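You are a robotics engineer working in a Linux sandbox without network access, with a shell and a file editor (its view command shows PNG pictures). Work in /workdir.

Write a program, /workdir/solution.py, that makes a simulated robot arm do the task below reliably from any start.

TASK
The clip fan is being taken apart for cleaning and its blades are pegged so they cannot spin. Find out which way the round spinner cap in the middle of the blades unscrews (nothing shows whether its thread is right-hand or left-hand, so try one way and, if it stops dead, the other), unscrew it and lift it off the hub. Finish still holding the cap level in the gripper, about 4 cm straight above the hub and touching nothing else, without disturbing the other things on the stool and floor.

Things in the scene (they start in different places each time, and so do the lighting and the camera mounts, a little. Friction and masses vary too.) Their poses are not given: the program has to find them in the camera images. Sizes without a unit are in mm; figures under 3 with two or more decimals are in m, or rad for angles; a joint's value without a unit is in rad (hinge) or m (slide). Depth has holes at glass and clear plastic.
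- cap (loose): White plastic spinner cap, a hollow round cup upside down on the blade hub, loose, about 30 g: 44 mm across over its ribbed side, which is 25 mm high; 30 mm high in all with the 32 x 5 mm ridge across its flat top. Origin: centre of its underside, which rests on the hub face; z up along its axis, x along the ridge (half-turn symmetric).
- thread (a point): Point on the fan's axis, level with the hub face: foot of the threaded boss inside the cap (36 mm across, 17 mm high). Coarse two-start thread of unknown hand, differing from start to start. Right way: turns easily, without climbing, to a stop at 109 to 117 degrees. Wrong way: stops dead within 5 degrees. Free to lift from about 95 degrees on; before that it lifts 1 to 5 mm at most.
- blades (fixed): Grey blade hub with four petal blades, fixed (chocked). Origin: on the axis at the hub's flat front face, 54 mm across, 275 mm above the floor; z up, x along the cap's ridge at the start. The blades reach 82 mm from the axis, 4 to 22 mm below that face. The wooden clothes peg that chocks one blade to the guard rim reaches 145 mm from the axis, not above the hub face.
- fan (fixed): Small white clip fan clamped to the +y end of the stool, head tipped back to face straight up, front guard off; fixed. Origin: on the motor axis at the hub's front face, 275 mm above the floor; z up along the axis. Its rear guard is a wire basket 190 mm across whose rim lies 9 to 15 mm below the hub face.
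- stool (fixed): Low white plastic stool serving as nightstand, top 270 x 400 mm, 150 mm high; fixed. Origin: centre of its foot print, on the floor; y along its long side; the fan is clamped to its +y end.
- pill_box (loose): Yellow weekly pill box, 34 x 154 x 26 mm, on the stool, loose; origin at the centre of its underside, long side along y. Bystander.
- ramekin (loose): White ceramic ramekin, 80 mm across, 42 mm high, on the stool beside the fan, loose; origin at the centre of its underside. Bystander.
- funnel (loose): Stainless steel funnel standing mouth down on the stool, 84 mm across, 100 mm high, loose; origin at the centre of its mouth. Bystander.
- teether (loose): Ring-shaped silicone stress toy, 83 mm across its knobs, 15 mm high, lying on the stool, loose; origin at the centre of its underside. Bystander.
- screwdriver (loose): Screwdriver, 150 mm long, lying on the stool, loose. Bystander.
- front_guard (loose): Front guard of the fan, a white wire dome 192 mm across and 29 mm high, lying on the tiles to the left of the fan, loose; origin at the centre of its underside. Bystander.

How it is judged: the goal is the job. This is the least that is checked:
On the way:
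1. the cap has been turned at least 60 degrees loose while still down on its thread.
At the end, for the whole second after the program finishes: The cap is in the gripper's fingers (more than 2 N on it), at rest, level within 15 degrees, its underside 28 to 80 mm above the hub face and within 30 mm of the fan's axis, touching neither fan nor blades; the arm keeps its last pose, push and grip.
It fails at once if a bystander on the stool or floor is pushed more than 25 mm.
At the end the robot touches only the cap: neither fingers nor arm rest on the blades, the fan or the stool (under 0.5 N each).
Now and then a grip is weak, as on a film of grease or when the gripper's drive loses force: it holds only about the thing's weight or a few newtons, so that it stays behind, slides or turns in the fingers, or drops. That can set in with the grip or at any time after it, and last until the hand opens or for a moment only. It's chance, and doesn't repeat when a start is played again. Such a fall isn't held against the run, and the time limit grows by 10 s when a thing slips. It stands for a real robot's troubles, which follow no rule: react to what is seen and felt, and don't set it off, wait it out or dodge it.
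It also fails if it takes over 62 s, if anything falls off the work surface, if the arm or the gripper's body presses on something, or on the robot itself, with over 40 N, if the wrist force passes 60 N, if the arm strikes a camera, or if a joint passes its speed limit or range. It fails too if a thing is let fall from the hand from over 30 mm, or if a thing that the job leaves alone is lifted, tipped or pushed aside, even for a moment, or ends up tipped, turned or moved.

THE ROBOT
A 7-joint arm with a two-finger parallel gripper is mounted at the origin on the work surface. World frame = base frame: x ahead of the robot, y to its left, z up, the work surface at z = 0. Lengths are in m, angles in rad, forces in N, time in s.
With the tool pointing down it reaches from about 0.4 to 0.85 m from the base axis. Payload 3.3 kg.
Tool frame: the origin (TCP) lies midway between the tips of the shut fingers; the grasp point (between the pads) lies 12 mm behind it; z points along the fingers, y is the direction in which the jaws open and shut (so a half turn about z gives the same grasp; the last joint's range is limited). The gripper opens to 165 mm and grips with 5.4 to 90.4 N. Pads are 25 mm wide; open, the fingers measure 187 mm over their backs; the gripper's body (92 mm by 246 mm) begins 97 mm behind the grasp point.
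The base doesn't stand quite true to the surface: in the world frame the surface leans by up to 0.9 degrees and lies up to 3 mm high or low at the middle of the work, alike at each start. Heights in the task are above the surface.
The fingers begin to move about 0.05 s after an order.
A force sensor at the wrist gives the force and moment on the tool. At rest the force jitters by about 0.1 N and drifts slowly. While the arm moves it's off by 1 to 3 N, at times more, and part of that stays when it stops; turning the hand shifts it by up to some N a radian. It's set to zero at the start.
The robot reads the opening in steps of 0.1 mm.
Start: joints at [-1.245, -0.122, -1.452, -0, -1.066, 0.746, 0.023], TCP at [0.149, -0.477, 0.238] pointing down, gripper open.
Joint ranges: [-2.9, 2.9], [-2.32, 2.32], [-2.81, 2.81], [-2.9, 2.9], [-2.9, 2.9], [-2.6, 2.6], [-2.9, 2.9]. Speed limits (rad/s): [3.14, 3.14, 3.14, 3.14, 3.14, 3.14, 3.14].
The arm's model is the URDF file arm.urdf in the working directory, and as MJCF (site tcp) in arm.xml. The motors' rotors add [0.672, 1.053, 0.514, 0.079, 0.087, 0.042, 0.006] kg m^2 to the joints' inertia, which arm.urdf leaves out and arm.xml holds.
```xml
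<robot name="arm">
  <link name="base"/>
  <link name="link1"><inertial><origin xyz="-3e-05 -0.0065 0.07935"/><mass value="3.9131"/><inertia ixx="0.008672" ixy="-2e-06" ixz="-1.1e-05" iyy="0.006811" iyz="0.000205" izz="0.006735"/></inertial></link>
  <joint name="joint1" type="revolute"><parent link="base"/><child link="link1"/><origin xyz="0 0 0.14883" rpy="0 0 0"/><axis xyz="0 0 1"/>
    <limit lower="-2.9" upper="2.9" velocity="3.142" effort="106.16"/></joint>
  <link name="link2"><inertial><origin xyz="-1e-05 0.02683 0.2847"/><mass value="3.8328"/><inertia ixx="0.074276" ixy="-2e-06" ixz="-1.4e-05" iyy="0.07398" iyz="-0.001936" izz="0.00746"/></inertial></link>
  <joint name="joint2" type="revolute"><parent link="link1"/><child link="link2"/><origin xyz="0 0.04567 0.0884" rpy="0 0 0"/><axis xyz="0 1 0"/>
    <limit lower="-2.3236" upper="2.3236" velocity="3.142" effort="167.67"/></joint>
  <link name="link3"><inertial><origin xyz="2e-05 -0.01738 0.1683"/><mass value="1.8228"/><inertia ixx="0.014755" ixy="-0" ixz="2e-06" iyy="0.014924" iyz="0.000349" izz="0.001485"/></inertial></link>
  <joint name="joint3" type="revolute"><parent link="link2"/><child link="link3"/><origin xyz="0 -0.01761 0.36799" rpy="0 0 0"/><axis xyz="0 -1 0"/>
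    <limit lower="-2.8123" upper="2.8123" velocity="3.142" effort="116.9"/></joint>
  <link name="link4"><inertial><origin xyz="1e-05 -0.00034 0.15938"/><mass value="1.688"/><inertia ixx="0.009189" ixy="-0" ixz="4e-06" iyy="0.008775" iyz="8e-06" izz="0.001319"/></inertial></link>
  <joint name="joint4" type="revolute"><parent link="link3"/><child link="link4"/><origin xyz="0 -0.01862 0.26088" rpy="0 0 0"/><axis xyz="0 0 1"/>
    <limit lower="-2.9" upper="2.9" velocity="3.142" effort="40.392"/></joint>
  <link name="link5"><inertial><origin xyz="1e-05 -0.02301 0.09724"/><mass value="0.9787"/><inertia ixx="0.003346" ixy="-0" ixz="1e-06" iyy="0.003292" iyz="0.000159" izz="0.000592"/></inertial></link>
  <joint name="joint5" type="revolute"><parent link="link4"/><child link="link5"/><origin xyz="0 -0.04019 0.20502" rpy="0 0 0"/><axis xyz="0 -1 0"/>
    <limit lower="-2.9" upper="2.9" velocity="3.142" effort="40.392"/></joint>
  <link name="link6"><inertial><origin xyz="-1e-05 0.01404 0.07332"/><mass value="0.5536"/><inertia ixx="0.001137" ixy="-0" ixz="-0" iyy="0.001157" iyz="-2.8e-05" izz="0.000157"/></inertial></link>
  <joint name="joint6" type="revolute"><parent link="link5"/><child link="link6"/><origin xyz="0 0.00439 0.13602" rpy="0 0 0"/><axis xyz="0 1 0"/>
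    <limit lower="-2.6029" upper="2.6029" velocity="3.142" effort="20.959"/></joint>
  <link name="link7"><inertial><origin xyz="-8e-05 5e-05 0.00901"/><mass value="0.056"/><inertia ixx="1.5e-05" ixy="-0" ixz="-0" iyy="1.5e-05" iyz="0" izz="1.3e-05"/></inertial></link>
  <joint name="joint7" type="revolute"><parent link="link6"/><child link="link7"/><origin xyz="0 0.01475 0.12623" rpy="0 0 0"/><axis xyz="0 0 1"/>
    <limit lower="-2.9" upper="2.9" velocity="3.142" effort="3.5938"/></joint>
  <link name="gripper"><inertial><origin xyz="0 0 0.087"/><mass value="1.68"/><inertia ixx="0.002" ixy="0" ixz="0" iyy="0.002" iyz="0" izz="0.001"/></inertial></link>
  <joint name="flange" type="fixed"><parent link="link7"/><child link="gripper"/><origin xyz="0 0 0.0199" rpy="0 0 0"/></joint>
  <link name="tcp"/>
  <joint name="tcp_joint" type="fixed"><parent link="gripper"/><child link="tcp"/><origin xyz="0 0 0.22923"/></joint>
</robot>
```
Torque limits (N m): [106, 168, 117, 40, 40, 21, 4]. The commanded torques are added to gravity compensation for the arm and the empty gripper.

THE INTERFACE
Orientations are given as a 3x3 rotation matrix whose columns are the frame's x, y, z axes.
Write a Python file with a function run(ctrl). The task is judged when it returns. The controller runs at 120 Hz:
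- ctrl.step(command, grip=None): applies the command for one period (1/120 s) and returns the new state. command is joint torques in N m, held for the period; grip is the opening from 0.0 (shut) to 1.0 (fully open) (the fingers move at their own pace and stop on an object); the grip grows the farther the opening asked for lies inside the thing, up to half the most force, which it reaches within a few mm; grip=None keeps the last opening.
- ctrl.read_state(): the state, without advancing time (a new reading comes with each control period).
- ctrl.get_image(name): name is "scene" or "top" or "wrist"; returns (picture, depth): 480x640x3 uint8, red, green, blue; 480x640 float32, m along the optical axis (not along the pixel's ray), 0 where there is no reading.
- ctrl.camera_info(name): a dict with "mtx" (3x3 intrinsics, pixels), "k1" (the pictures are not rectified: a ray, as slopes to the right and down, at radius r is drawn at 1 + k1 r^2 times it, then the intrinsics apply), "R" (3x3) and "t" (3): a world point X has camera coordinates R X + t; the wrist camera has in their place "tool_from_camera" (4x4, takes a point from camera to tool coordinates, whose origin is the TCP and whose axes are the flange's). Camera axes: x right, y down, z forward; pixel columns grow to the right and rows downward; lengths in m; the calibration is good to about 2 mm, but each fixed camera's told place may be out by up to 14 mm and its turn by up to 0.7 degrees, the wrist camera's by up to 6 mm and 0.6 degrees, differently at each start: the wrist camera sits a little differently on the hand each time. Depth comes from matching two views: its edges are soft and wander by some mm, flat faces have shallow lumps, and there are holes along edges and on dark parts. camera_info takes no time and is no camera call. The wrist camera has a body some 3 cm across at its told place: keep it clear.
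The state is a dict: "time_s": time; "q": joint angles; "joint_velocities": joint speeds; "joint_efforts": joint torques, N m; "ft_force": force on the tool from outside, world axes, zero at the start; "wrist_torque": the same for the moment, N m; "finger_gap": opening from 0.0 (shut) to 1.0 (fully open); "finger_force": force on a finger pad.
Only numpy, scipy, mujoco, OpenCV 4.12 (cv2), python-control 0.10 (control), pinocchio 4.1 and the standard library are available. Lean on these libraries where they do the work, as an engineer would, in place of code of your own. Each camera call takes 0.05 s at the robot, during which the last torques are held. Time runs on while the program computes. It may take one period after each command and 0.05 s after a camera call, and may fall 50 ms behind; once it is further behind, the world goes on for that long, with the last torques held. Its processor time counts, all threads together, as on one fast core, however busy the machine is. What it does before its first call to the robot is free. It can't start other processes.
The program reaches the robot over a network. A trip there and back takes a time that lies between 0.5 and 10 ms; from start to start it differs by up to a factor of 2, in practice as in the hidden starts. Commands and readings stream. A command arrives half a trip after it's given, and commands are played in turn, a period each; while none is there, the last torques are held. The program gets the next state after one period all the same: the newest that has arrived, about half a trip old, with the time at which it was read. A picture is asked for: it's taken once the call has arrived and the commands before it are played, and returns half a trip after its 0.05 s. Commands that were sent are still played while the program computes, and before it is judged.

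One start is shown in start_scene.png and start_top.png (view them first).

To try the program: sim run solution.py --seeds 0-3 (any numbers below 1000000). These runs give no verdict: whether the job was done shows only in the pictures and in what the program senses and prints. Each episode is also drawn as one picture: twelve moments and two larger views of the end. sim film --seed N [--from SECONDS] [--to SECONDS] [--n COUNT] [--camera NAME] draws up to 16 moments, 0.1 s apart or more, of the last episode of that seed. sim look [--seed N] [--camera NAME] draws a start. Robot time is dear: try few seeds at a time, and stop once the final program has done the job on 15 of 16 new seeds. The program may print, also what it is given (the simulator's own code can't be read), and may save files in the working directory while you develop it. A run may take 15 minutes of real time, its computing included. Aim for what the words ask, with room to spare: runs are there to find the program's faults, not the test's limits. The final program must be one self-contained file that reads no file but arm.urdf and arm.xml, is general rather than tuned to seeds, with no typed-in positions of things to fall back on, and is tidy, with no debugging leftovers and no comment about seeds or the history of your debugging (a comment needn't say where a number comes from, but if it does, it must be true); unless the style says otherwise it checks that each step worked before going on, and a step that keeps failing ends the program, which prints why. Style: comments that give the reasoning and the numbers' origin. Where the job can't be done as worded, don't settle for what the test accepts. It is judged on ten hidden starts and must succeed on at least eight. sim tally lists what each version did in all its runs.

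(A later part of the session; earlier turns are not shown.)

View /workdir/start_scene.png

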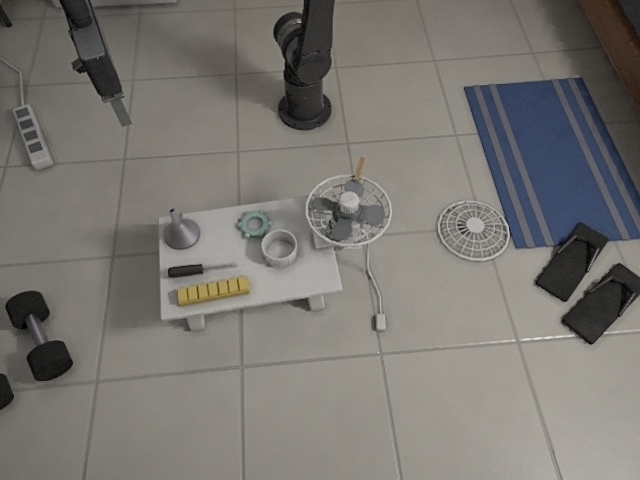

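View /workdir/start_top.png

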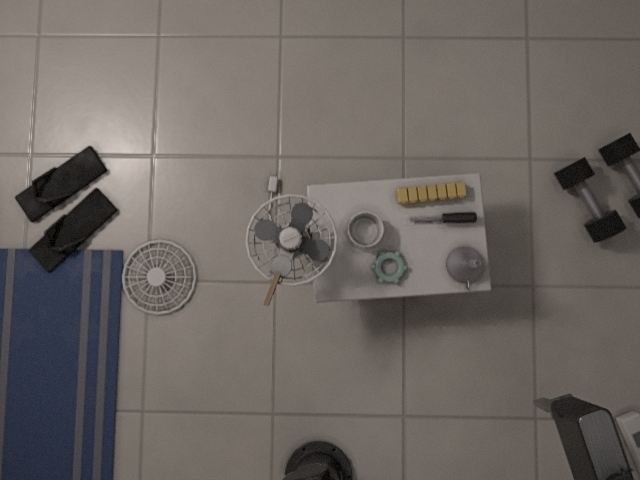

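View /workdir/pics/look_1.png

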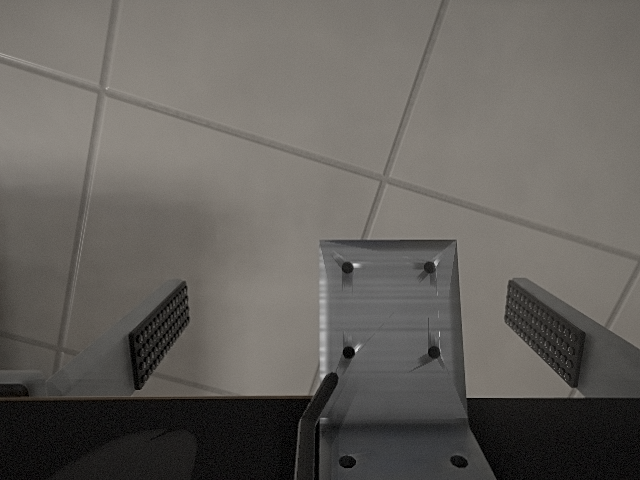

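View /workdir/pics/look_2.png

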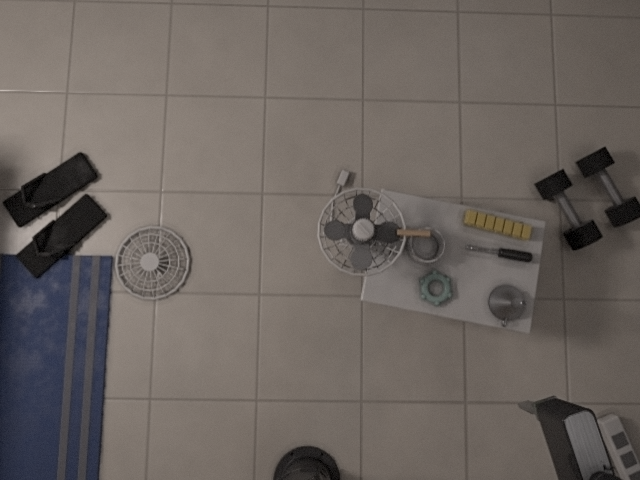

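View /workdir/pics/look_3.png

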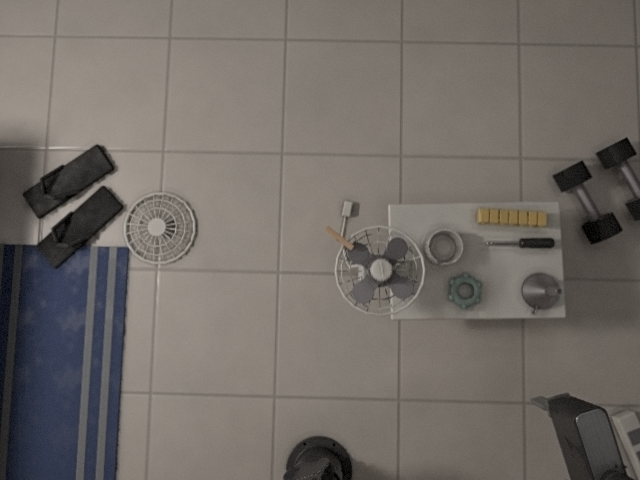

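```bash
cd /workdir; mkdir -p dev; cat > dev/probe0.py <<'E'
import numpy as np, pickle, time
def run(ctrl):
    d={}
    s=ctrl.read_state(); print(s)
    for n in ("top","scene","wrist"):
        d[n]=(ctrl.get_image(n),ctrl.camera_info(n)); print(n,d[n][1])
    d['s']=ctrl.read_state(); print(d['s'])
    pickle.dump(d,open('dev/p0_%d.pkl'%(time.time()*1000%1e8),'wb'))
E
sim run dev/probe0.py --seeds 0-2; ls dev
```

```text
seed 0: ran (1.47 s)
  peaks (forces smoothed over 0.04 s; joint_speed as a share of its limit): {'wrist_N': 0.83, 'joint_speed': 0.01}
  printed:
    {'time_s': 0.0, 'q': array([-1.24655035, -0.12016593, -1.45445273,  0.00169636, -1.0671255 ,
            0.74386855,  0.02441186]), 'joint_velocities': array([-8.17038368e-04, -3.38286689e-04, -6.74083478e-04, -2.14237974e-05,
            3.83337657e-04,  1.25702212e-03,  1.21861998e-04]), 'joint_efforts': array([ 1.62795933e-01, -2.27998213e+01,  2.65833975e+01, -1.07096495e+00,
            2.44711891e+00,  1.21864423e-01,  6.15081926e-03]), 'ft_force': array([0., 0., 0.]), 'wrist_torque': array([-0.00283999, -0.00183701, -0.00427179]), 'finger_force': 0.0, 'finger_gap': 1.0003631082062454}
    top {'mtx': array([[511.39108109,   0.        , 320.54305282],
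           [  0.        , 511.39108109, 239.02037282],
           [  0.        ,   0.        ,   1.        ]]), 'k1': -0.008567700394243913, 'R': array([[-0.0129992 , -0.9998324 ,  0.01289147],
           [-0.99322375,  0.01142206, -0.1156552 ],
           [ 0.11548857, -0.01430754, -0.99320576]]), 't': array([-0.0155864 ,  0.60648549,  1.24832556])}
    scene {'mtx': array([[544.56918606,   0.        , 322.25331638],
           [  0.        , 544.56918606, 236.97063572],
           [  0.        ,   0.        ,   1.        ]]), 'k1': 0.05745629041541392, 'R': array([[ 0.09381125,  0.99558755, -0.00220749],
           [ 0.85218288, -0.08144469, -0.51686662],
           [-0.51476577,  0.04660671, -0.85606309]]), 't': array([-0.05091718, -0.39249592,  1.73306862])}
    wrist {'mtx': array([[420.49206014,   0.        , 322.36117979],
           [  0.        , 420.49206014, 245.04623217],
           [  0.        ,   0.        ,   1.        ]]), 'k1': 0.010667816033171372, 'tool_from_camera': array([[ 0.00188677,  0.9699775 ,  0.24318734, -0.07949083],
           [-0.9999977 ,  0.00158112,  0.00145202,  0.01652601],
           [ 0.00102392, -0.24318952,  0.96997825, -0.20929778],
           [ 0.        ,  0.        ,  0.        ,  1.        ]])}
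    {'time_s': 0.175, 'q': array([-1.24655369, -0.1201215 , -1.4544918 ,  0.00169907, -1.06713262,
            0.74386373,  0.02440739]), 'joint_velocities': array([-2.35398926e-04,  2.10122359e-04,  1.06141345e-04,  1.46952602e-04,
           -6.03195680e-04, -1.81386288e-05, -3.75884555e-04]), 'joint_efforts': array([ 1.69014578e-01, -2.30299796e+01,  2.69042186e+01, -1.00309792e+00,
            2.61924108e+00,  4.68846494e-02, -1.16623897e-02]), 'ft_force': array([-0.04551327,  0.21521007, -0.36622852]), 'wrist_torque': array([-0.00642322,  0.01687522, -0.00379749]), 'finger_force': 0.0, 'finger_gap': 1.0003631082062454}
seed 1: ran (1.47 s)
  peaks (forces smoothed over 0.04 s; joint_speed as a share of its limit): {'wrist_N': 0.83, 'joint_speed': 0.01}
  printed:
    {'time_s': 0.0, 'q': array([-1.24654882, -0.12016452, -1.45445487,  0.00169483, -1.06712507,
            0.74387261,  0.02440883]), 'joint_velocities': array([-6.98340384e-04, -3.68363096e-05,  8.74562256e-04,  6.80787653e-04,
            4.85228806e-04,  6.40886913e-04,  3.54412984e-04]), 'joint_efforts': array([ 1.63707112e-01, -2.27930412e+01,  2.65866569e+01, -1.06289407e+00,
            2.45315848e+00,  1.24468432e-01,  6.04466212e-03]), 'ft_force': array([0., 0., 0.]), 'wrist_torque': array([ 0.00421545, -0.00964474,  0.0028535 ]), 'finger_force': 0.0, 'finger_gap': 1.0003631082062454}
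    top {'mtx': array([[511.39108109,   0.        , 320.54305282],
           [  0.        , 511.39108109, 239.02037282],
           [  0.        ,   0.        ,   1.        ]]), 'k1': -0.008567700394243913, 'R': array([[-0.0197655 , -0.99980015,  0.00299667],
           [-0.9919142 ,  0.01923361, -0.12544439],
           [ 0.12536169, -0.00545191, -0.99209613]]), 't': array([0.01365126, 0.59318434, 1.2604127 ])}
    scene {'mtx': array([[544.56918606,   0.        , 322.25331638],
           [  0.        , 544.56918606, 236.97063572],
           [  0.        ,   0.        ,   1.        ]]), 'k1': 0.05745629041541392, 'R': array([[ 0.13283897,  0.99113562, -0.00199531],
           [ 0.84319986, -0.11406921, -0.52535912],
           [-0.52092975,  0.06810572, -0.85087826]]), 't': array([-0.0809934 , -0.40405324,  1.70087604])}
    wrist {'mtx': array([[420.49206014,   0.        , 322.36117979],
           [  0.        , 420.49206014, 245.04623217],
           [  0.        ,   0.        ,   1.        ]]), 'k1': 0.010667816033171372, 'tool_from_camera': array([[ 0.00188677,  0.9699775 ,  0.24318734, -0.07949079],
           [-0.9999977 ,  0.00158112,  0.00145202,  0.01652561],
           [ 0.00102392, -0.24318952,  0.96997825, -0.20929727],
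           [ 0.        ,  0.        ,  0.        ,  1.        ]])}
    {'time_s': 0.1667, 'q': array([-1.24655376, -0.12013491, -1.45447735,  0.00169531, -1.06712214,
            0.74385289,  0.0244083 ]), 'joint_velocities': array([-1.76995571e-05,  5.56663658e-04,  1.33826734e-04, -1.30856318e-04,
            3.43513533e-04, -2.88454999e-04,  2.02566005e-04]), 'joint_efforts': array([ 1.73798472e-01, -2.30345076e+01,  2.68999494e+01, -1.00041138e+00,
            2.61594329e+00,  4.53541639e-02,  4.52087026e-03]), 'ft_force': array([ 0.05399672,  0.22535978, -0.06943567]), 'wrist_torque': array([-1.12478756e-02,  5.20783097e-03, -5.81315052e-05]), 'finger_force': 0.0, 'finger_gap': 1.0003631082062454}
seed 2: ran (1.47 s)
  peaks (forces smoothed over 0.04 s; joint_speed as a share of its limit): {'wrist_N': 0.83, 'joint_speed': 0.01}
  printed:
    {'time_s': 0.0, 'q': array([-1.24654676, -0.12016447, -1.45445389,  0.00169622, -1.06712674,
            0.74387384,  0.02440985]), 'joint_velocities': array([ 0.00050067,  0.00028703,  0.00048461, -0.00061319,  0.00038503,
            0.00022671,  0.0001035 ]), 'joint_efforts': array([ 1.62673619e-01, -2.27992645e+01,  2.65765236e+01, -1.07103890e+00,
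            2.44897637e+00,  1.22324575e-01, -1.18286268e-03]), 'ft_force': array([0., 0., 0.]), 'wrist_torque': array([ 0.00106165,  0.00553867, -0.00301657]), 'finger_force': 0.0, 'finger_gap': 1.0003631082062454}
    top {'mtx': array([[511.39108109,   0.        , 320.54305282],
           [  0.        , 511.39108109, 239.02037282],
           [  0.        ,   0.        ,   1.        ]]), 'k1': -0.008567700394243913, 'R': array([[ 0.01330847, -0.9992614 ,  0.03604905],
           [-0.99218189, -0.01767108, -0.12354286],
           [ 0.12408863, -0.03412305, -0.99168424]]), 't': array([-0.0318547 ,  0.61142706,  1.27275812])}
    scene {'mtx': array([[544.56918606,   0.        , 322.25331638],
           [  0.        , 544.56918606, 236.97063572],
           [  0.        ,   0.        ,   1.        ]]), 'k1': 0.05745629041541392, 'R': array([[ 0.08595953,  0.99617566, -0.01565306],
           [ 0.85191561, -0.08163944, -0.51727632],
           [-0.51657599,  0.03112974, -0.85567528]]), 't': array([-0.03807549, -0.41641858,  1.72294064])}
    wrist {'mtx': array([[420.49206014,   0.        , 322.36117979],
           [  0.        , 420.49206014, 245.04623217],
           [  0.        ,   0.        ,   1.        ]]), 'k1': 0.010667816033171372, 'tool_from_camera': array([[ 0.00188677,  0.9699775 ,  0.24318734, -0.0794918 ],
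           [-0.9999977 ,  0.00158112,  0.00145202,  0.01652714],
           [ 0.00102392, -0.24318952,  0.96997825, -0.20929574],
           [ 0.        ,  0.        ,  0.        ,  1.        ]])}
    {'time_s': 0.1667, 'q': array([-1.24655318, -0.12013504, -1.45447732,  0.00169812, -1.067119  ,
            0.74385288,  0.02440802]), 'joint_velocities': array([ 1.70106582e-04,  2.83179143e-04, -1.56451000e-05, -6.37994478e-04,
            5.05737332e-04, -1.89425319e-04, -2.13936124e-04]), 'joint_efforts': array([ 1.73540606e-01, -2.30185352e+01,  2.69085465e+01, -9.99239777e-01,
            2.62743817e+00,  5.53563948e-02, -3.43669615e-03]), 'ft_force': array([-0.08012401, -0.14435068, -0.34027833]), 'wrist_torque': array([-0.01971954, -0.00844051,  0.01145037]), 'finger_force': 0.0, 'finger_gap': 1.0003631082062454}
3 run
p0_13313124.pkl
p0_13313137.pkl
p0_13313589.pkl
probe0.py
```

```bash
cd /workdir; cat > dev/util.py <<'E'
import numpy as np, cv2, pickle, glob
def cloud(depth,info):
    K=info['mtx'];v,u=np.mgrid[:480,:640]
    xd=(u-K[0,2])/K[0,0];yd=(v-K[1,2])/K[1,1];x,y=xd,yd
    for _ in range(4):
        f=1+info['k1']*(x*x+y*y);x,y=xd/f,yd/f
    return np.dstack([x*depth,y*depth,depth])
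def cm(z,a,b):
    return cv2.applyColorMap((np.clip((z-a)/(b-a),0,1)*255).astype(np.uint8),cv2.COLORMAP_TURBO)
E
cat > dev/a0.py <<'E'
from util import *
rows=[]
for f in sorted(glob.glob('p0_*.pkl')):
    d=pickle.load(open(f,'rb'));r=[]
    for n in('top','scene'):
        (im,de),i=d[n];P=(cloud(de,i)-i['t'])@i['R'];z=np.where(de>0,P[...,2],-1)
        print(n,-i['R'].T@i['t'])
        r.append(cm(z,0.1,0.33))
    (im,de),i=d['wrist'];r.append(cm(de,0,.5))
    rows.append(np.hstack(r))
cv2.imwrite('v.png',np.vstack(rows))
T=i['tool_from_camera'];P=cloud(de,i)@T[:3,:3].T+T[:3,3]
for uv in[(380,300),(330,250),(450,250),(400,430),(160,330),(545,330),(200,440),(175,290),(520,290)]:print(uv,P[uv[1],uv[0]],de[uv[1],uv[0]])
E
cd dev; python a0.py
```

View /workdir/dev/v.png

```text
top [0.44913597 0.0224038  1.33885994]
scene [ 1.2480562  -0.049701    1.25827825]
top [0.43065033 0.0091111  1.3248213 ]
scene [ 1.23749363 -0.08165398  1.23480378]
top [ 0.45800585 -0.00465064  1.31018827]
scene [ 1.2313793  -0.06204683  1.28063565]
(380, 300) [-0.04978235  0.00566203 -0.13398796] 0.08025784
(330, 250) [0.03482262 0.00903124 0.2248539 ] 0.4489064
(450, 250) [-0.0586587 -0.0081106 -0.1303186] 0.081638426
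(400, 430) [-0.02852394  0.00266016 -0.14353133] 0.07616639
(160, 330) [-0.07949083  0.01652601 -0.20929778] 0.0
(545, 330) [-0.07949083  0.01652601 -0.20929778] 0.0
(200, 440) [-0.0240827   0.03996308 -0.14054875] 0.080193646
(175, 290) [-0.0096179   0.08750788 -0.01877329] 0.20189989
(520, 290) [-0.00489068 -0.08377523 -0.00653921] 0.21466757
```

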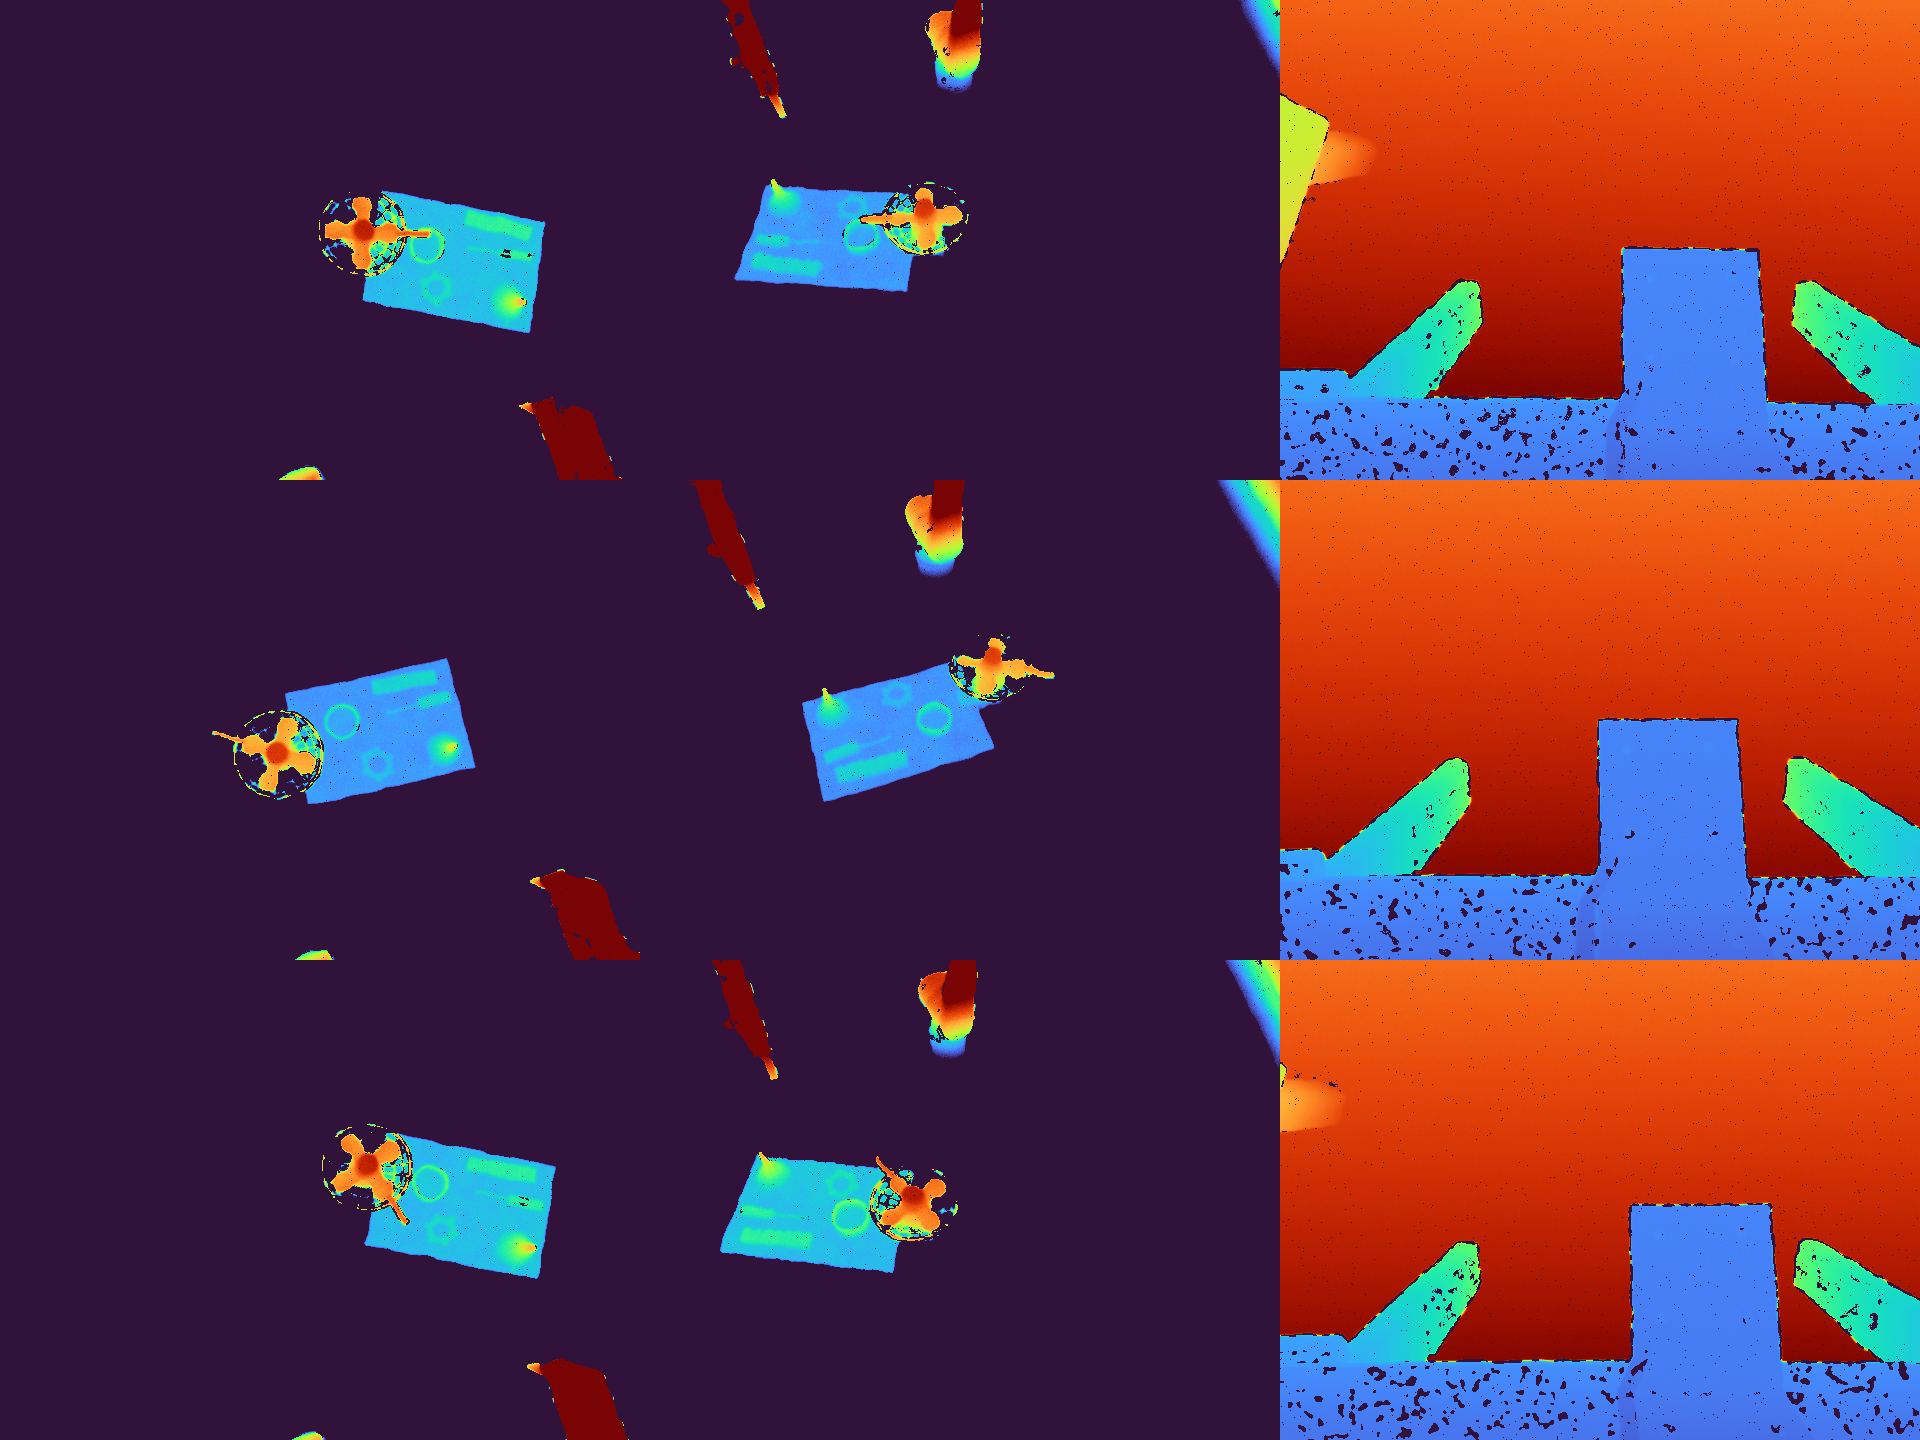

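```bash
cd /workdir; cat > dev/base.py <<'E'
import cv2
import mujoco
import numpy as np
from scipy.spatial.transform import Rotation
DT=1/120
def down(yaw):
    c,s=np.cos(yaw),np.sin(yaw)
    return np.array([[c,s,0],[s,-c,0],[0,0,-1.]])
def smooth(u):
    u=min(max(u,0.),1.)
    return u**3*(10-15*u+6*u*u)
class Arm:
    def __init__(s,ctrl):
        s.m=mujoco.MjModel.from_xml_path("arm.xml");s.d=mujoco.MjData(s.m);s.m.opt.gravity[:]=0
        s.ctrl=ctrl;s.state=ctrl.read_state()
        s.q=s.state['q'].copy();s.home=s.q.copy();s.v=np.zeros(7);s.I=np.zeros(7);s.grip=1.
        s.p,R,_=s.kin(s.q);s.yaw=np.arctan2(R[1,0],R[0,0]);s.log=[];s.ki=1.
    def kin(s,q):
        s.d.qpos[:]=q;mujoco.mj_kinematics(s.m,s.d);mujoco.mj_comPos(s.m,s.d)
        J=np.zeros((6,7));mujoco.mj_jacSite(s.m,s.d,J[:3],J[3:],0)
        return s.d.site_xpos[0].copy(),s.d.site_xmat[0].reshape(3,3).copy(),J
    def step(s,p,yaw):
        s.p,s.yaw=np.array(p),yaw
        q=s.q.copy()
        for _ in range(2):
            x,R,J=s.kin(q)
            e=np.r_[p-x,Rotation.from_matrix(down(yaw)@R.T).as_rotvec()]
            q+=J.T@np.linalg.solve(J@J.T+1e-6*np.eye(6),e)
        v=(q-s.q)/DT;a=np.clip((v-s.v)/DT,-15,15);s.q,s.v=q,v
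        st=s.state
        s.d.qpos[:]=st['q'];s.d.qvel[:]=v;mujoco.mj_forward(s.m,s.d)
        M=np.zeros((7,7));mujoco.mj_fullM(s.m,M,s.d.qM)
        e=q-v*2*DT-st['q'];w=np.array([18,18,18,18,18,18,24.])
        s.I+=s.ki*M@(w*w*e)*3*DT
        tau=M@(a+w*w*e+1.7*w*(v-a*DT-st['joint_velocities']))+s.d.qfrc_bias+s.I
        s.state=st=s.ctrl.step(tau,s.grip)
        s.log.append(np.r_[st['time_s'],st['q'],q,st['joint_velocities'],tau,st['ft_force'],st['wrist_torque'],st['finger_gap'],st['finger_force'],s.kin(st['q'])[0],p,s.I])
    def move(s,p,yaw,T,until=None):
        p0,y0=s.p.copy(),s.yaw;n=int(T/DT)
        for i in range(1,n+1):
            u=smooth(i/n);s.step(p0+u*(p-p0),y0+u*(yaw-y0))
            if until and until():return True
    def wait(s,T):
        for _ in range(int(T/DT)):s.step(s.p,s.yaw)
def cloud(depth,info):
    K=info['mtx'];v,u=np.mgrid[:480,:640].astype(np.float32)
    xd=(u-K[0,2])/K[0,0];yd=(v-K[1,2])/K[1,1]
    f=1+info['k1']*(xd*xd+yd*yd)
    return np.dstack([xd/f*depth,yd/f*depth,depth])
E
cat dev/base.py - > dev/probe1.py <<'E'
import pickle,time
def run(ctrl):
    a=Arm(ctrl);D={'views':[]}
    def snap(n,tag):
        D['views'].append((n,tag,ctrl.get_image(n),ctrl.camera_info(n),a.kin(a.state['q'])[:2]));a.state=ctrl.read_state()
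        return D['views'][-1]
    try:
        _,_,(im,de),i,_=snap('top','start');snap('scene','start')
        P=(cloud(de,i)-i['t'])@i['R']
        m=(de>0)&(P[...,0]>.35)&(abs(P[...,1])<.3)&(P[...,2]>.2)
        Q=P[m];z=np.sort(Q[:,2])[-80];c=np.median(Q[Q[:,2]>z-.008],0);print(c,a.yaw)
        a.grip=0
        a.move(a.p+[0,0,.16],a.yaw,1.0)
        az=np.arctan2(c[1],c[0]);y0=az+a.yaw-a.home[0]+a.home[6];print(y0)
        for k,dy in enumerate((-np.pi/2,0,np.pi/2)):
            R=down(y0+dy);p=np.r_[c[:2],.36]+R@[.07,-.0165,0]
            a.move(p,y0+dy,2.2 if k==0 else 1.4);a.wait(.5);print(a.state['q'])
            v=snap('wrist','v%d'%k)
            (im,de),i,(x,R)=v[2:];T=i['tool_from_camera'];P=(cloud(de,i)@T[:3,:3].T+T[:3,3])@R.T+x
            Q=P[(de>.15)&(np.linalg.norm(P[...,:2]-c[:2],axis=2)<.05)&(P[...,2]<.33)]
            z=np.sort(Q[:,2])[-2000];D['c%d'%k]=np.mean(Q[Q[:,2]>z-.006],0);print(D['c%d'%k])
        c=(D['c0']+D['c2'])/2
        a.move(c+[0,0,.02],y0,1.5);a.wait(.4);f0=a.state['ft_force'][2]
        while a.state['ft_force'][2]-f0<3 and a.p[2]>c[2]-.01:a.step(a.p-[0,0,.015*DT],y0)
        zt=a.kin(a.state['q'])[0][2];print('touch',zt,a.state['time_s'])
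        hub=np.r_[c[:2],zt-.03]
        a.move(hub+[0,0,.04],y0,.5);a.grip=.4;a.wait(1)
        a.move(hub+[0,0,.007],y0,1);a.wait(.4);snap('scene','open');a.grip=.2;a.ki=0;a.wait(1);snap('scene','grip');snap('wrist','grip')
        print(a.state)
        t0=a.state['wrist_torque'][2]
        for sg in(1,-1):
            while abs(a.state['wrist_torque'][2]-t0)<.35 or sg*(a.state['wrist_torque'][2]-t0)>0:
                a.step(a.p,a.yaw+sg*.6*DT)
                if abs(a.yaw-y0)>2.5:break
            R=a.kin(a.state['q'])[1];y=np.arctan2(R[1,0],R[0,0]);dd=(y-y0+np.pi)%(2*np.pi)-np.pi;print(sg,np.degrees(dd),np.degrees(a.yaw-y0),a.state['time_s'])
            if abs(dd)>1:break
        a.move(a.p,y0+dd-sg*.1,.5);a.wait(.3)
        f0=a.state['ft_force'][2]
        print('blocked',a.move(a.p+[0,0,.042],a.yaw,2,lambda:f0-a.state['ft_force'][2]>12));a.ki=1
        a.wait(.4);snap('scene','up');snap('wrist','up')
        a.move(a.p,y0,1.5);a.wait(.4);snap('scene','up0');snap('wrist','up0');snap('top','up0');print(a.state)
    finally:
        D['log']=np.array(a.log);pickle.dump(D,open('dev/p1_%d.pkl'%(time.time()*1000%1e8),'wb'))
E
sim run dev/probe1.py --seeds 0
```

```text
seed 0: stopped at 0.12 s: the program stopped with an error, or used up its computing time (0.12 s)
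  peaks (forces smoothed over 0.04 s; joint_speed as a share of its limit): {'wrist_N': 0.76, 'joint_speed': 0.0}
  printed:
    Traceback (most recent call last):
      File "/workdir/dev/probe1.py", line 62, in run
        a.move(a.p+[0,0,.16],a.yaw,1.0)
        ~~~~~~^^^^^^^^^^^^^^^^^^^^^^^^^
      File "/workdir/dev/probe1.py", line 41, in move
        u=smooth(i/n);s.step(p0+u*(p-p0),y0+u*(yaw-y0))
                      ~~~~~~^^^^^^^^^^^^^^^^^^^^^^^^^^^
      File "/workdir/dev/probe1.py", line 32, in step
        M=np.zeros((7,7));mujoco.mj_fullM(s.m,M,s.d.qM)
                          ~~~~~~~~~~~~~~~^^^^^^^^^^^^^^
    TypeError: mj_fullM(): incompatible function arguments. The following argument types are supported:
        1. (m: mujoco._structs.MjModel, d: mujoco._structs.MjData, dst: typing.Annotated[numpy.typing.NDArray[numpy.float64], "[m, n]", "flags.writeable", "flags.c_contiguous"]) -> None
    
    Invoked with: <mujoco._structs.MjModel object at 0x7f18dd938730>, array([[0., 0., 0., 0., 0., 0., 0.],
           [0., 0., 0., 0., 0., 0., 0.],
           [0., 0., 0., 0., 0., 0., 0.],
           [0., 0., 0., 0., 0., 0., 0.],
           [0., 0., 0., 0., 0., 0., 0.],
           [0., 0., 0., 0., 0., 0., 0.],
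           [0., 0., 0., 0., 0., 0., 0.]]), array([ 1.78385253e+00,  3.41415542e+00, -6.95936254e-02,  1.92372899e+00,
           -1.23561867e+00,  4.99448939e-03,  3.22292765e-01, -5.50203328e-02,
            5.97020943e-02,  3.92709418e-01,  3.28332112e-01, -3.96576746e-03,
            2.84136489e-01, -1.74117723e-03,  1.12488043e-02,  1.40279611e-01,
           -1.42502306e-01, -2.20272522e-03, -9.37668426e-02, -6.68413739e-02,
           -4.94371101e-03,  7.51300050e-03, -3.63771502e-07,  6.32995787e-07,
           -2.42149967e-04, -1.34401522e-06,  2.32657586e-06, -1.01523454e-03])
    [ 0.64348943 -0.11356939  0.30832338] 1.871033857319942
1 run
```

```bash
cd /workdir; sed -i 's/mj_fullM(s.m,M,s.d.qM)/mj_fullM(s.m,s.d,M)/' dev/base.py dev/probe1.py; rm dev/p1_*; sim run dev/probe1.py --seeds 0
```

```text
seed 0: stopped at 3.83 s: the force at the wrist passed 60 N (3.83 s)
  peaks (forces smoothed over 0.04 s; joint_speed as a share of its limit): {'wrist_N': 60.11, 'joint_speed': 0.6}
  printed:
    [ 0.64348943 -0.11356939  0.30832338] 1.871033857319942
    2.9673051391381122
    [-0.04500169  0.27884098 -0.87428919 -0.00674371 -0.90177563  1.10451722
      1.70838658]
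seed 0 drawn, picture: /workdir/pics/film_5_0.png
1 run
```

View /workdir/pics/film_5_0.png

```bash
cd /workdir; ls dev; python -c "import matplotlib; print(matplotlib.__version__)"
```

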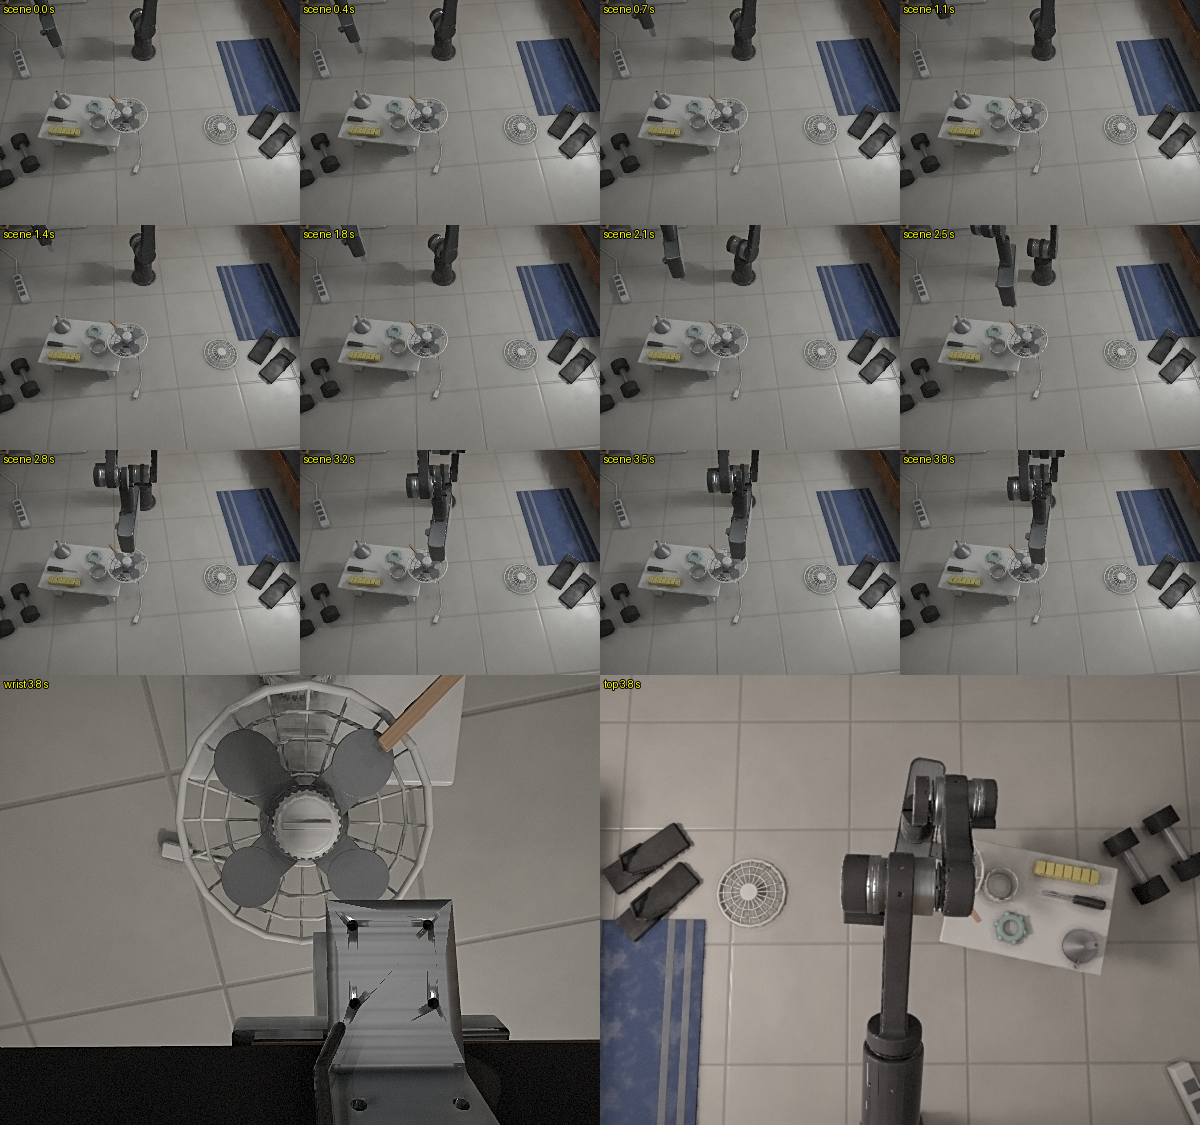

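```text
a0.py
base.py
p0_13313124.pkl
p0_13313137.pkl
p0_13313589.pkl
p1_13422809.pkl
probe0.py
probe1.py
util.py
v.png
3.11.2
```

```bash
cd /workdir/dev; cat > pl.py <<'E'
import pickle,glob,sys,os,numpy as np,matplotlib;matplotlib.use('Agg');import matplotlib.pyplot as plt
f=sorted(glob.glob('p1_*.pkl'),key=os.path.getmtime)[-1] if len(sys.argv)<4 else sys.argv[3]
L=pickle.load(open(f,'rb'))['log'];t=L[:,0]
if len(sys.argv)>2:L=L[(t>float(sys.argv[1]))&(t<float(sys.argv[2]))];t=L[:,0]
fig,ax=plt.subplots(8,1,figsize=(16,16),sharex=True)
for a,(n,y) in zip(ax,[('qerr',L[:,8:15]-L[:,1:8]),('v',L[:,15:22]),('tau',L[:,22:29]),('F',L[:,29:32]),('T',L[:,32:35]),('gap mm,ff',L[:,35:37]*[165,1]),('perr mm',(L[:,40:43]-L[:,37:40])*1e3),('I',L[:,43:50])]):
    a.plot(t,y,lw=.8);a.set_ylabel(n);a.grid();a.legend(range(1,8),ncol=7,fontsize=7)
plt.tight_layout();plt.savefig('v.png',dpi=90)
E
python pl.py
```

View /workdir/dev/v.png

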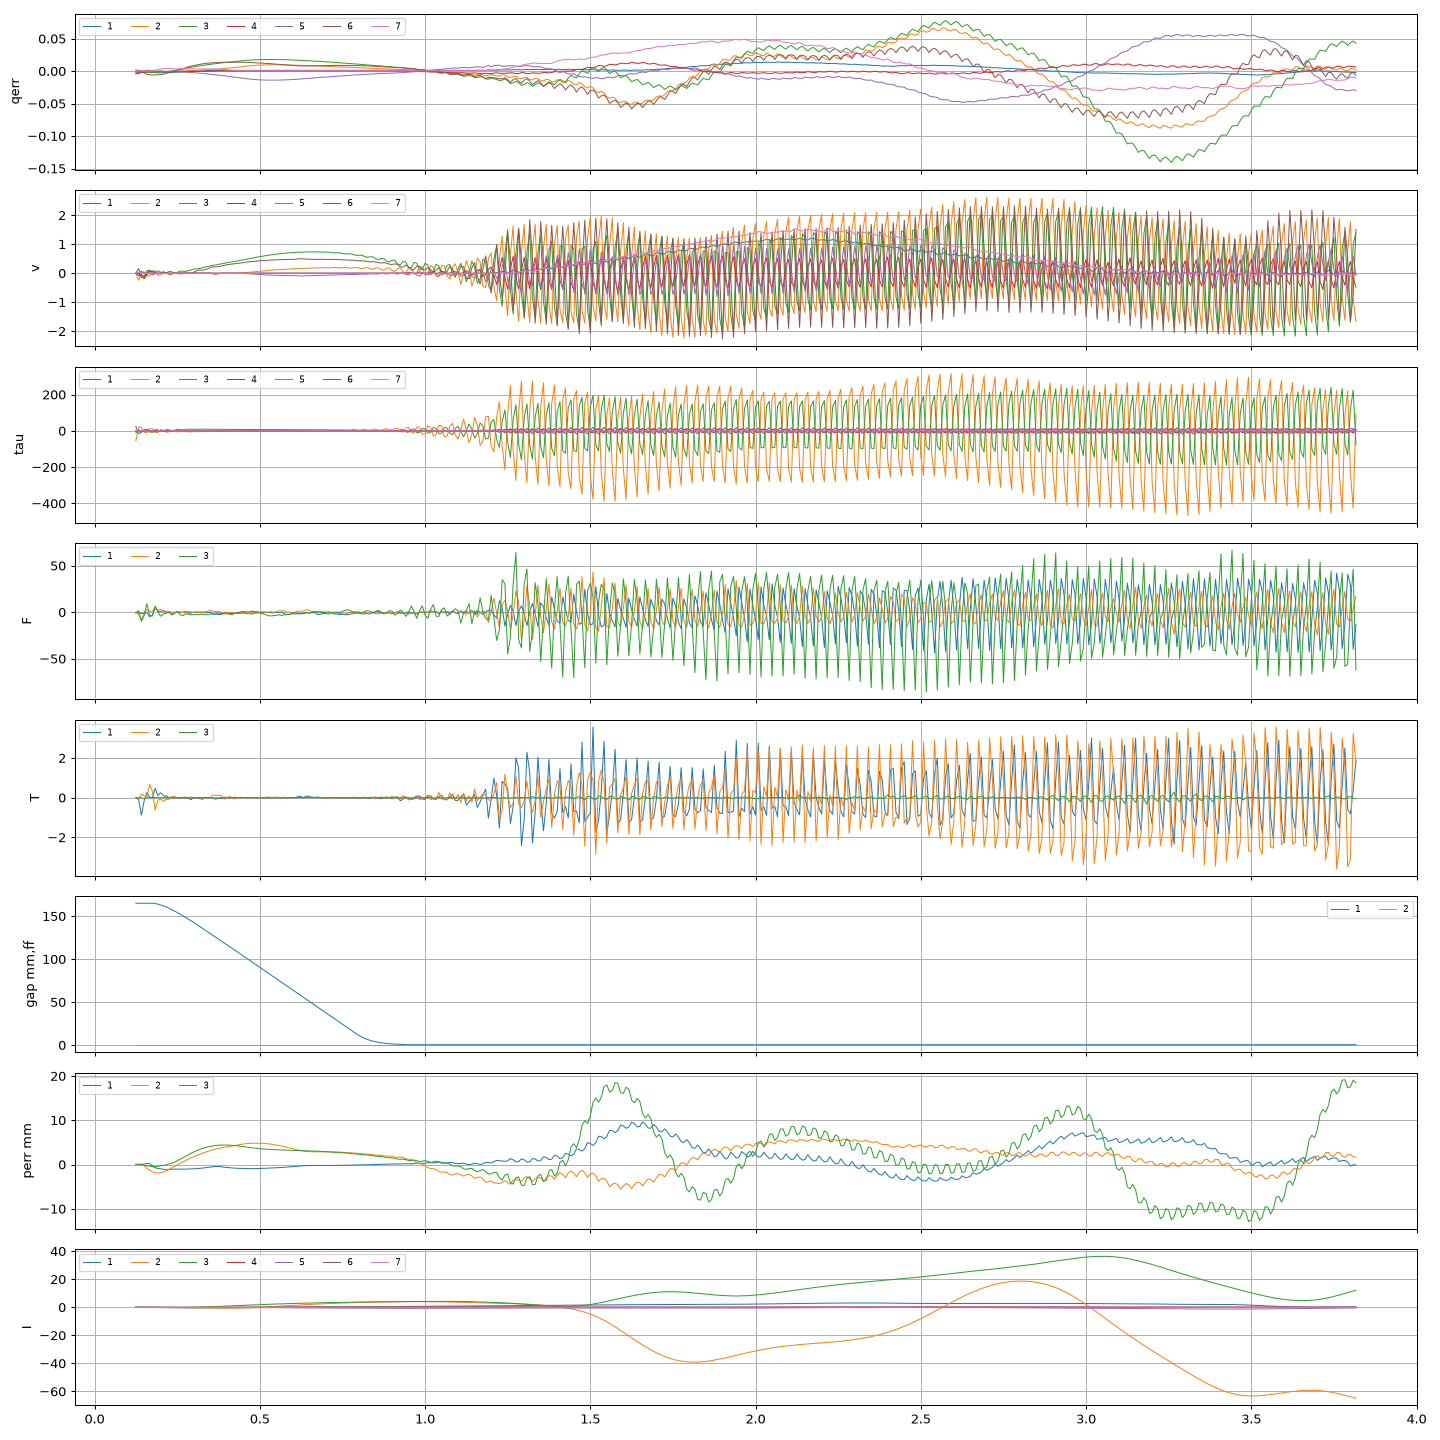

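```bash
cd /workdir; python - <<'E'
for f in('dev/base.py','dev/probe1.py'):
    s=open(f).read()
    s=s.replace("s.I+=s.ki*M@(w*w*e)*3*DT","KP=np.array([300,480,260,45,50,28,4.5]);KD=np.array([28,44,22,3.2,3.6,1.8,.24]);s.I+=s.ki*KP*e*3*DT")
    s=s.replace("tau=M@(a+w*w*e+1.7*w*(v-a*DT-st['joint_velocities']))","tau=M@a+KP*e+KD*(v-a*DT-st['joint_velocities'])")
    s=s.replace("s.p,R,_=s.kin(s.q);","s.p,R,_=s.kin(s.q);s.tilt=Rotation.from_matrix(R@down(np.arctan2(R[1,0],R[0,0])).T).as_rotvec();")
    s=s.replace("q=s.q.copy()\n","q=s.q.copy();s.tilt*=.97\n").replace("down(yaw)@R.T).as_rotvec()]","down(yaw)@R.T).as_rotvec()+s.tilt]")
    open(f,'w').write(s)
E
sim run dev/probe1.py --seeds 0; cd dev; python pl.py
```

View /workdir/dev/v.png

```text
seed 0: ran (26.15 s)
  peaks (forces smoothed over 0.04 s; joint_speed as a share of its limit): {'wrist_N': 3.38, 'joint_speed': 0.83}
  printed:
    [ 0.64348943 -0.11356939  0.30832338] 1.871033857319942
    2.9673051391381122
    [-0.04594545  0.28214579 -0.82998241 -0.00216359 -0.92993041  1.09868734
      1.70753169]
    [ 0.63982934 -0.11233656  0.30642818]
    [-0.18365806  0.13156125 -0.98395953 -0.00312919 -1.00181695  1.0223081
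     -0.02347743]
    [ 0.6368312  -0.11518816  0.30639695]
    [-0.2621566   0.37251726 -0.73044361  0.00176002 -0.88489693  1.1554061
     -1.67233905]
    [ 0.63998693 -0.11846588  0.30641905]
    touch 0.3066467132242234 11.0333
    {'time_s': 15.1083, 'q': array([-0.16060623,  0.26103264, -0.99358346, -0.00213194, -0.92525791,
            0.96023295,  0.01340202]), 'joint_velocities': array([-1.21414482e-05,  2.36026019e-04,  1.02559702e-04,  4.71585330e-04,
           -3.55154696e-04, -1.65566763e-04,  8.79776887e-05]), 'joint_efforts': array([-1.05754898e+00, -3.98362483e+01,  2.36142488e+01, -1.18290334e+00,
            3.12348595e+00, -3.96181825e-01, -2.73868085e-02]), 'ft_force': array([-0.78203618,  0.39670721, -0.85754893]), 'wrist_torque': array([ 0.14247235,  0.03524863, -0.00840589]), 'finger_force': 45.19527005530108, 'finger_gap': 0.2632534495279593}
    1 7.480863312101873 12.03211369774703 15.4583
    -1 -119.4675830063697 -125.19127823608248 19.45
    blocked None
    {'time_s': 24.85, 'q': array([-0.16094626,  0.28256274, -0.89274155, -0.0022027 , -0.92528589,
            1.0414315 ,  0.00753116]), 'joint_velocities': array([ 7.59123167e-05, -3.02542737e-04, -6.67946412e-04, -7.32028950e-04,
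           -2.49243157e-04,  1.57520224e-04,  7.44830373e-02]), 'joint_efforts': array([ -0.15595231, -31.25703233,  30.4787759 ,  -0.45516227,
             3.75359723,   0.39825425,   0.04996188]), 'ft_force': array([-0.74537255, -0.34006833, -1.22668612]), 'wrist_torque': array([-0.02560783,  0.02521955, -0.0154069 ]), 'finger_force': 45.19360488440236, 'finger_gap': 0.2632534495279593}
seed 0 drawn, picture: /workdir/pics/film_6_0.png
1 run
```

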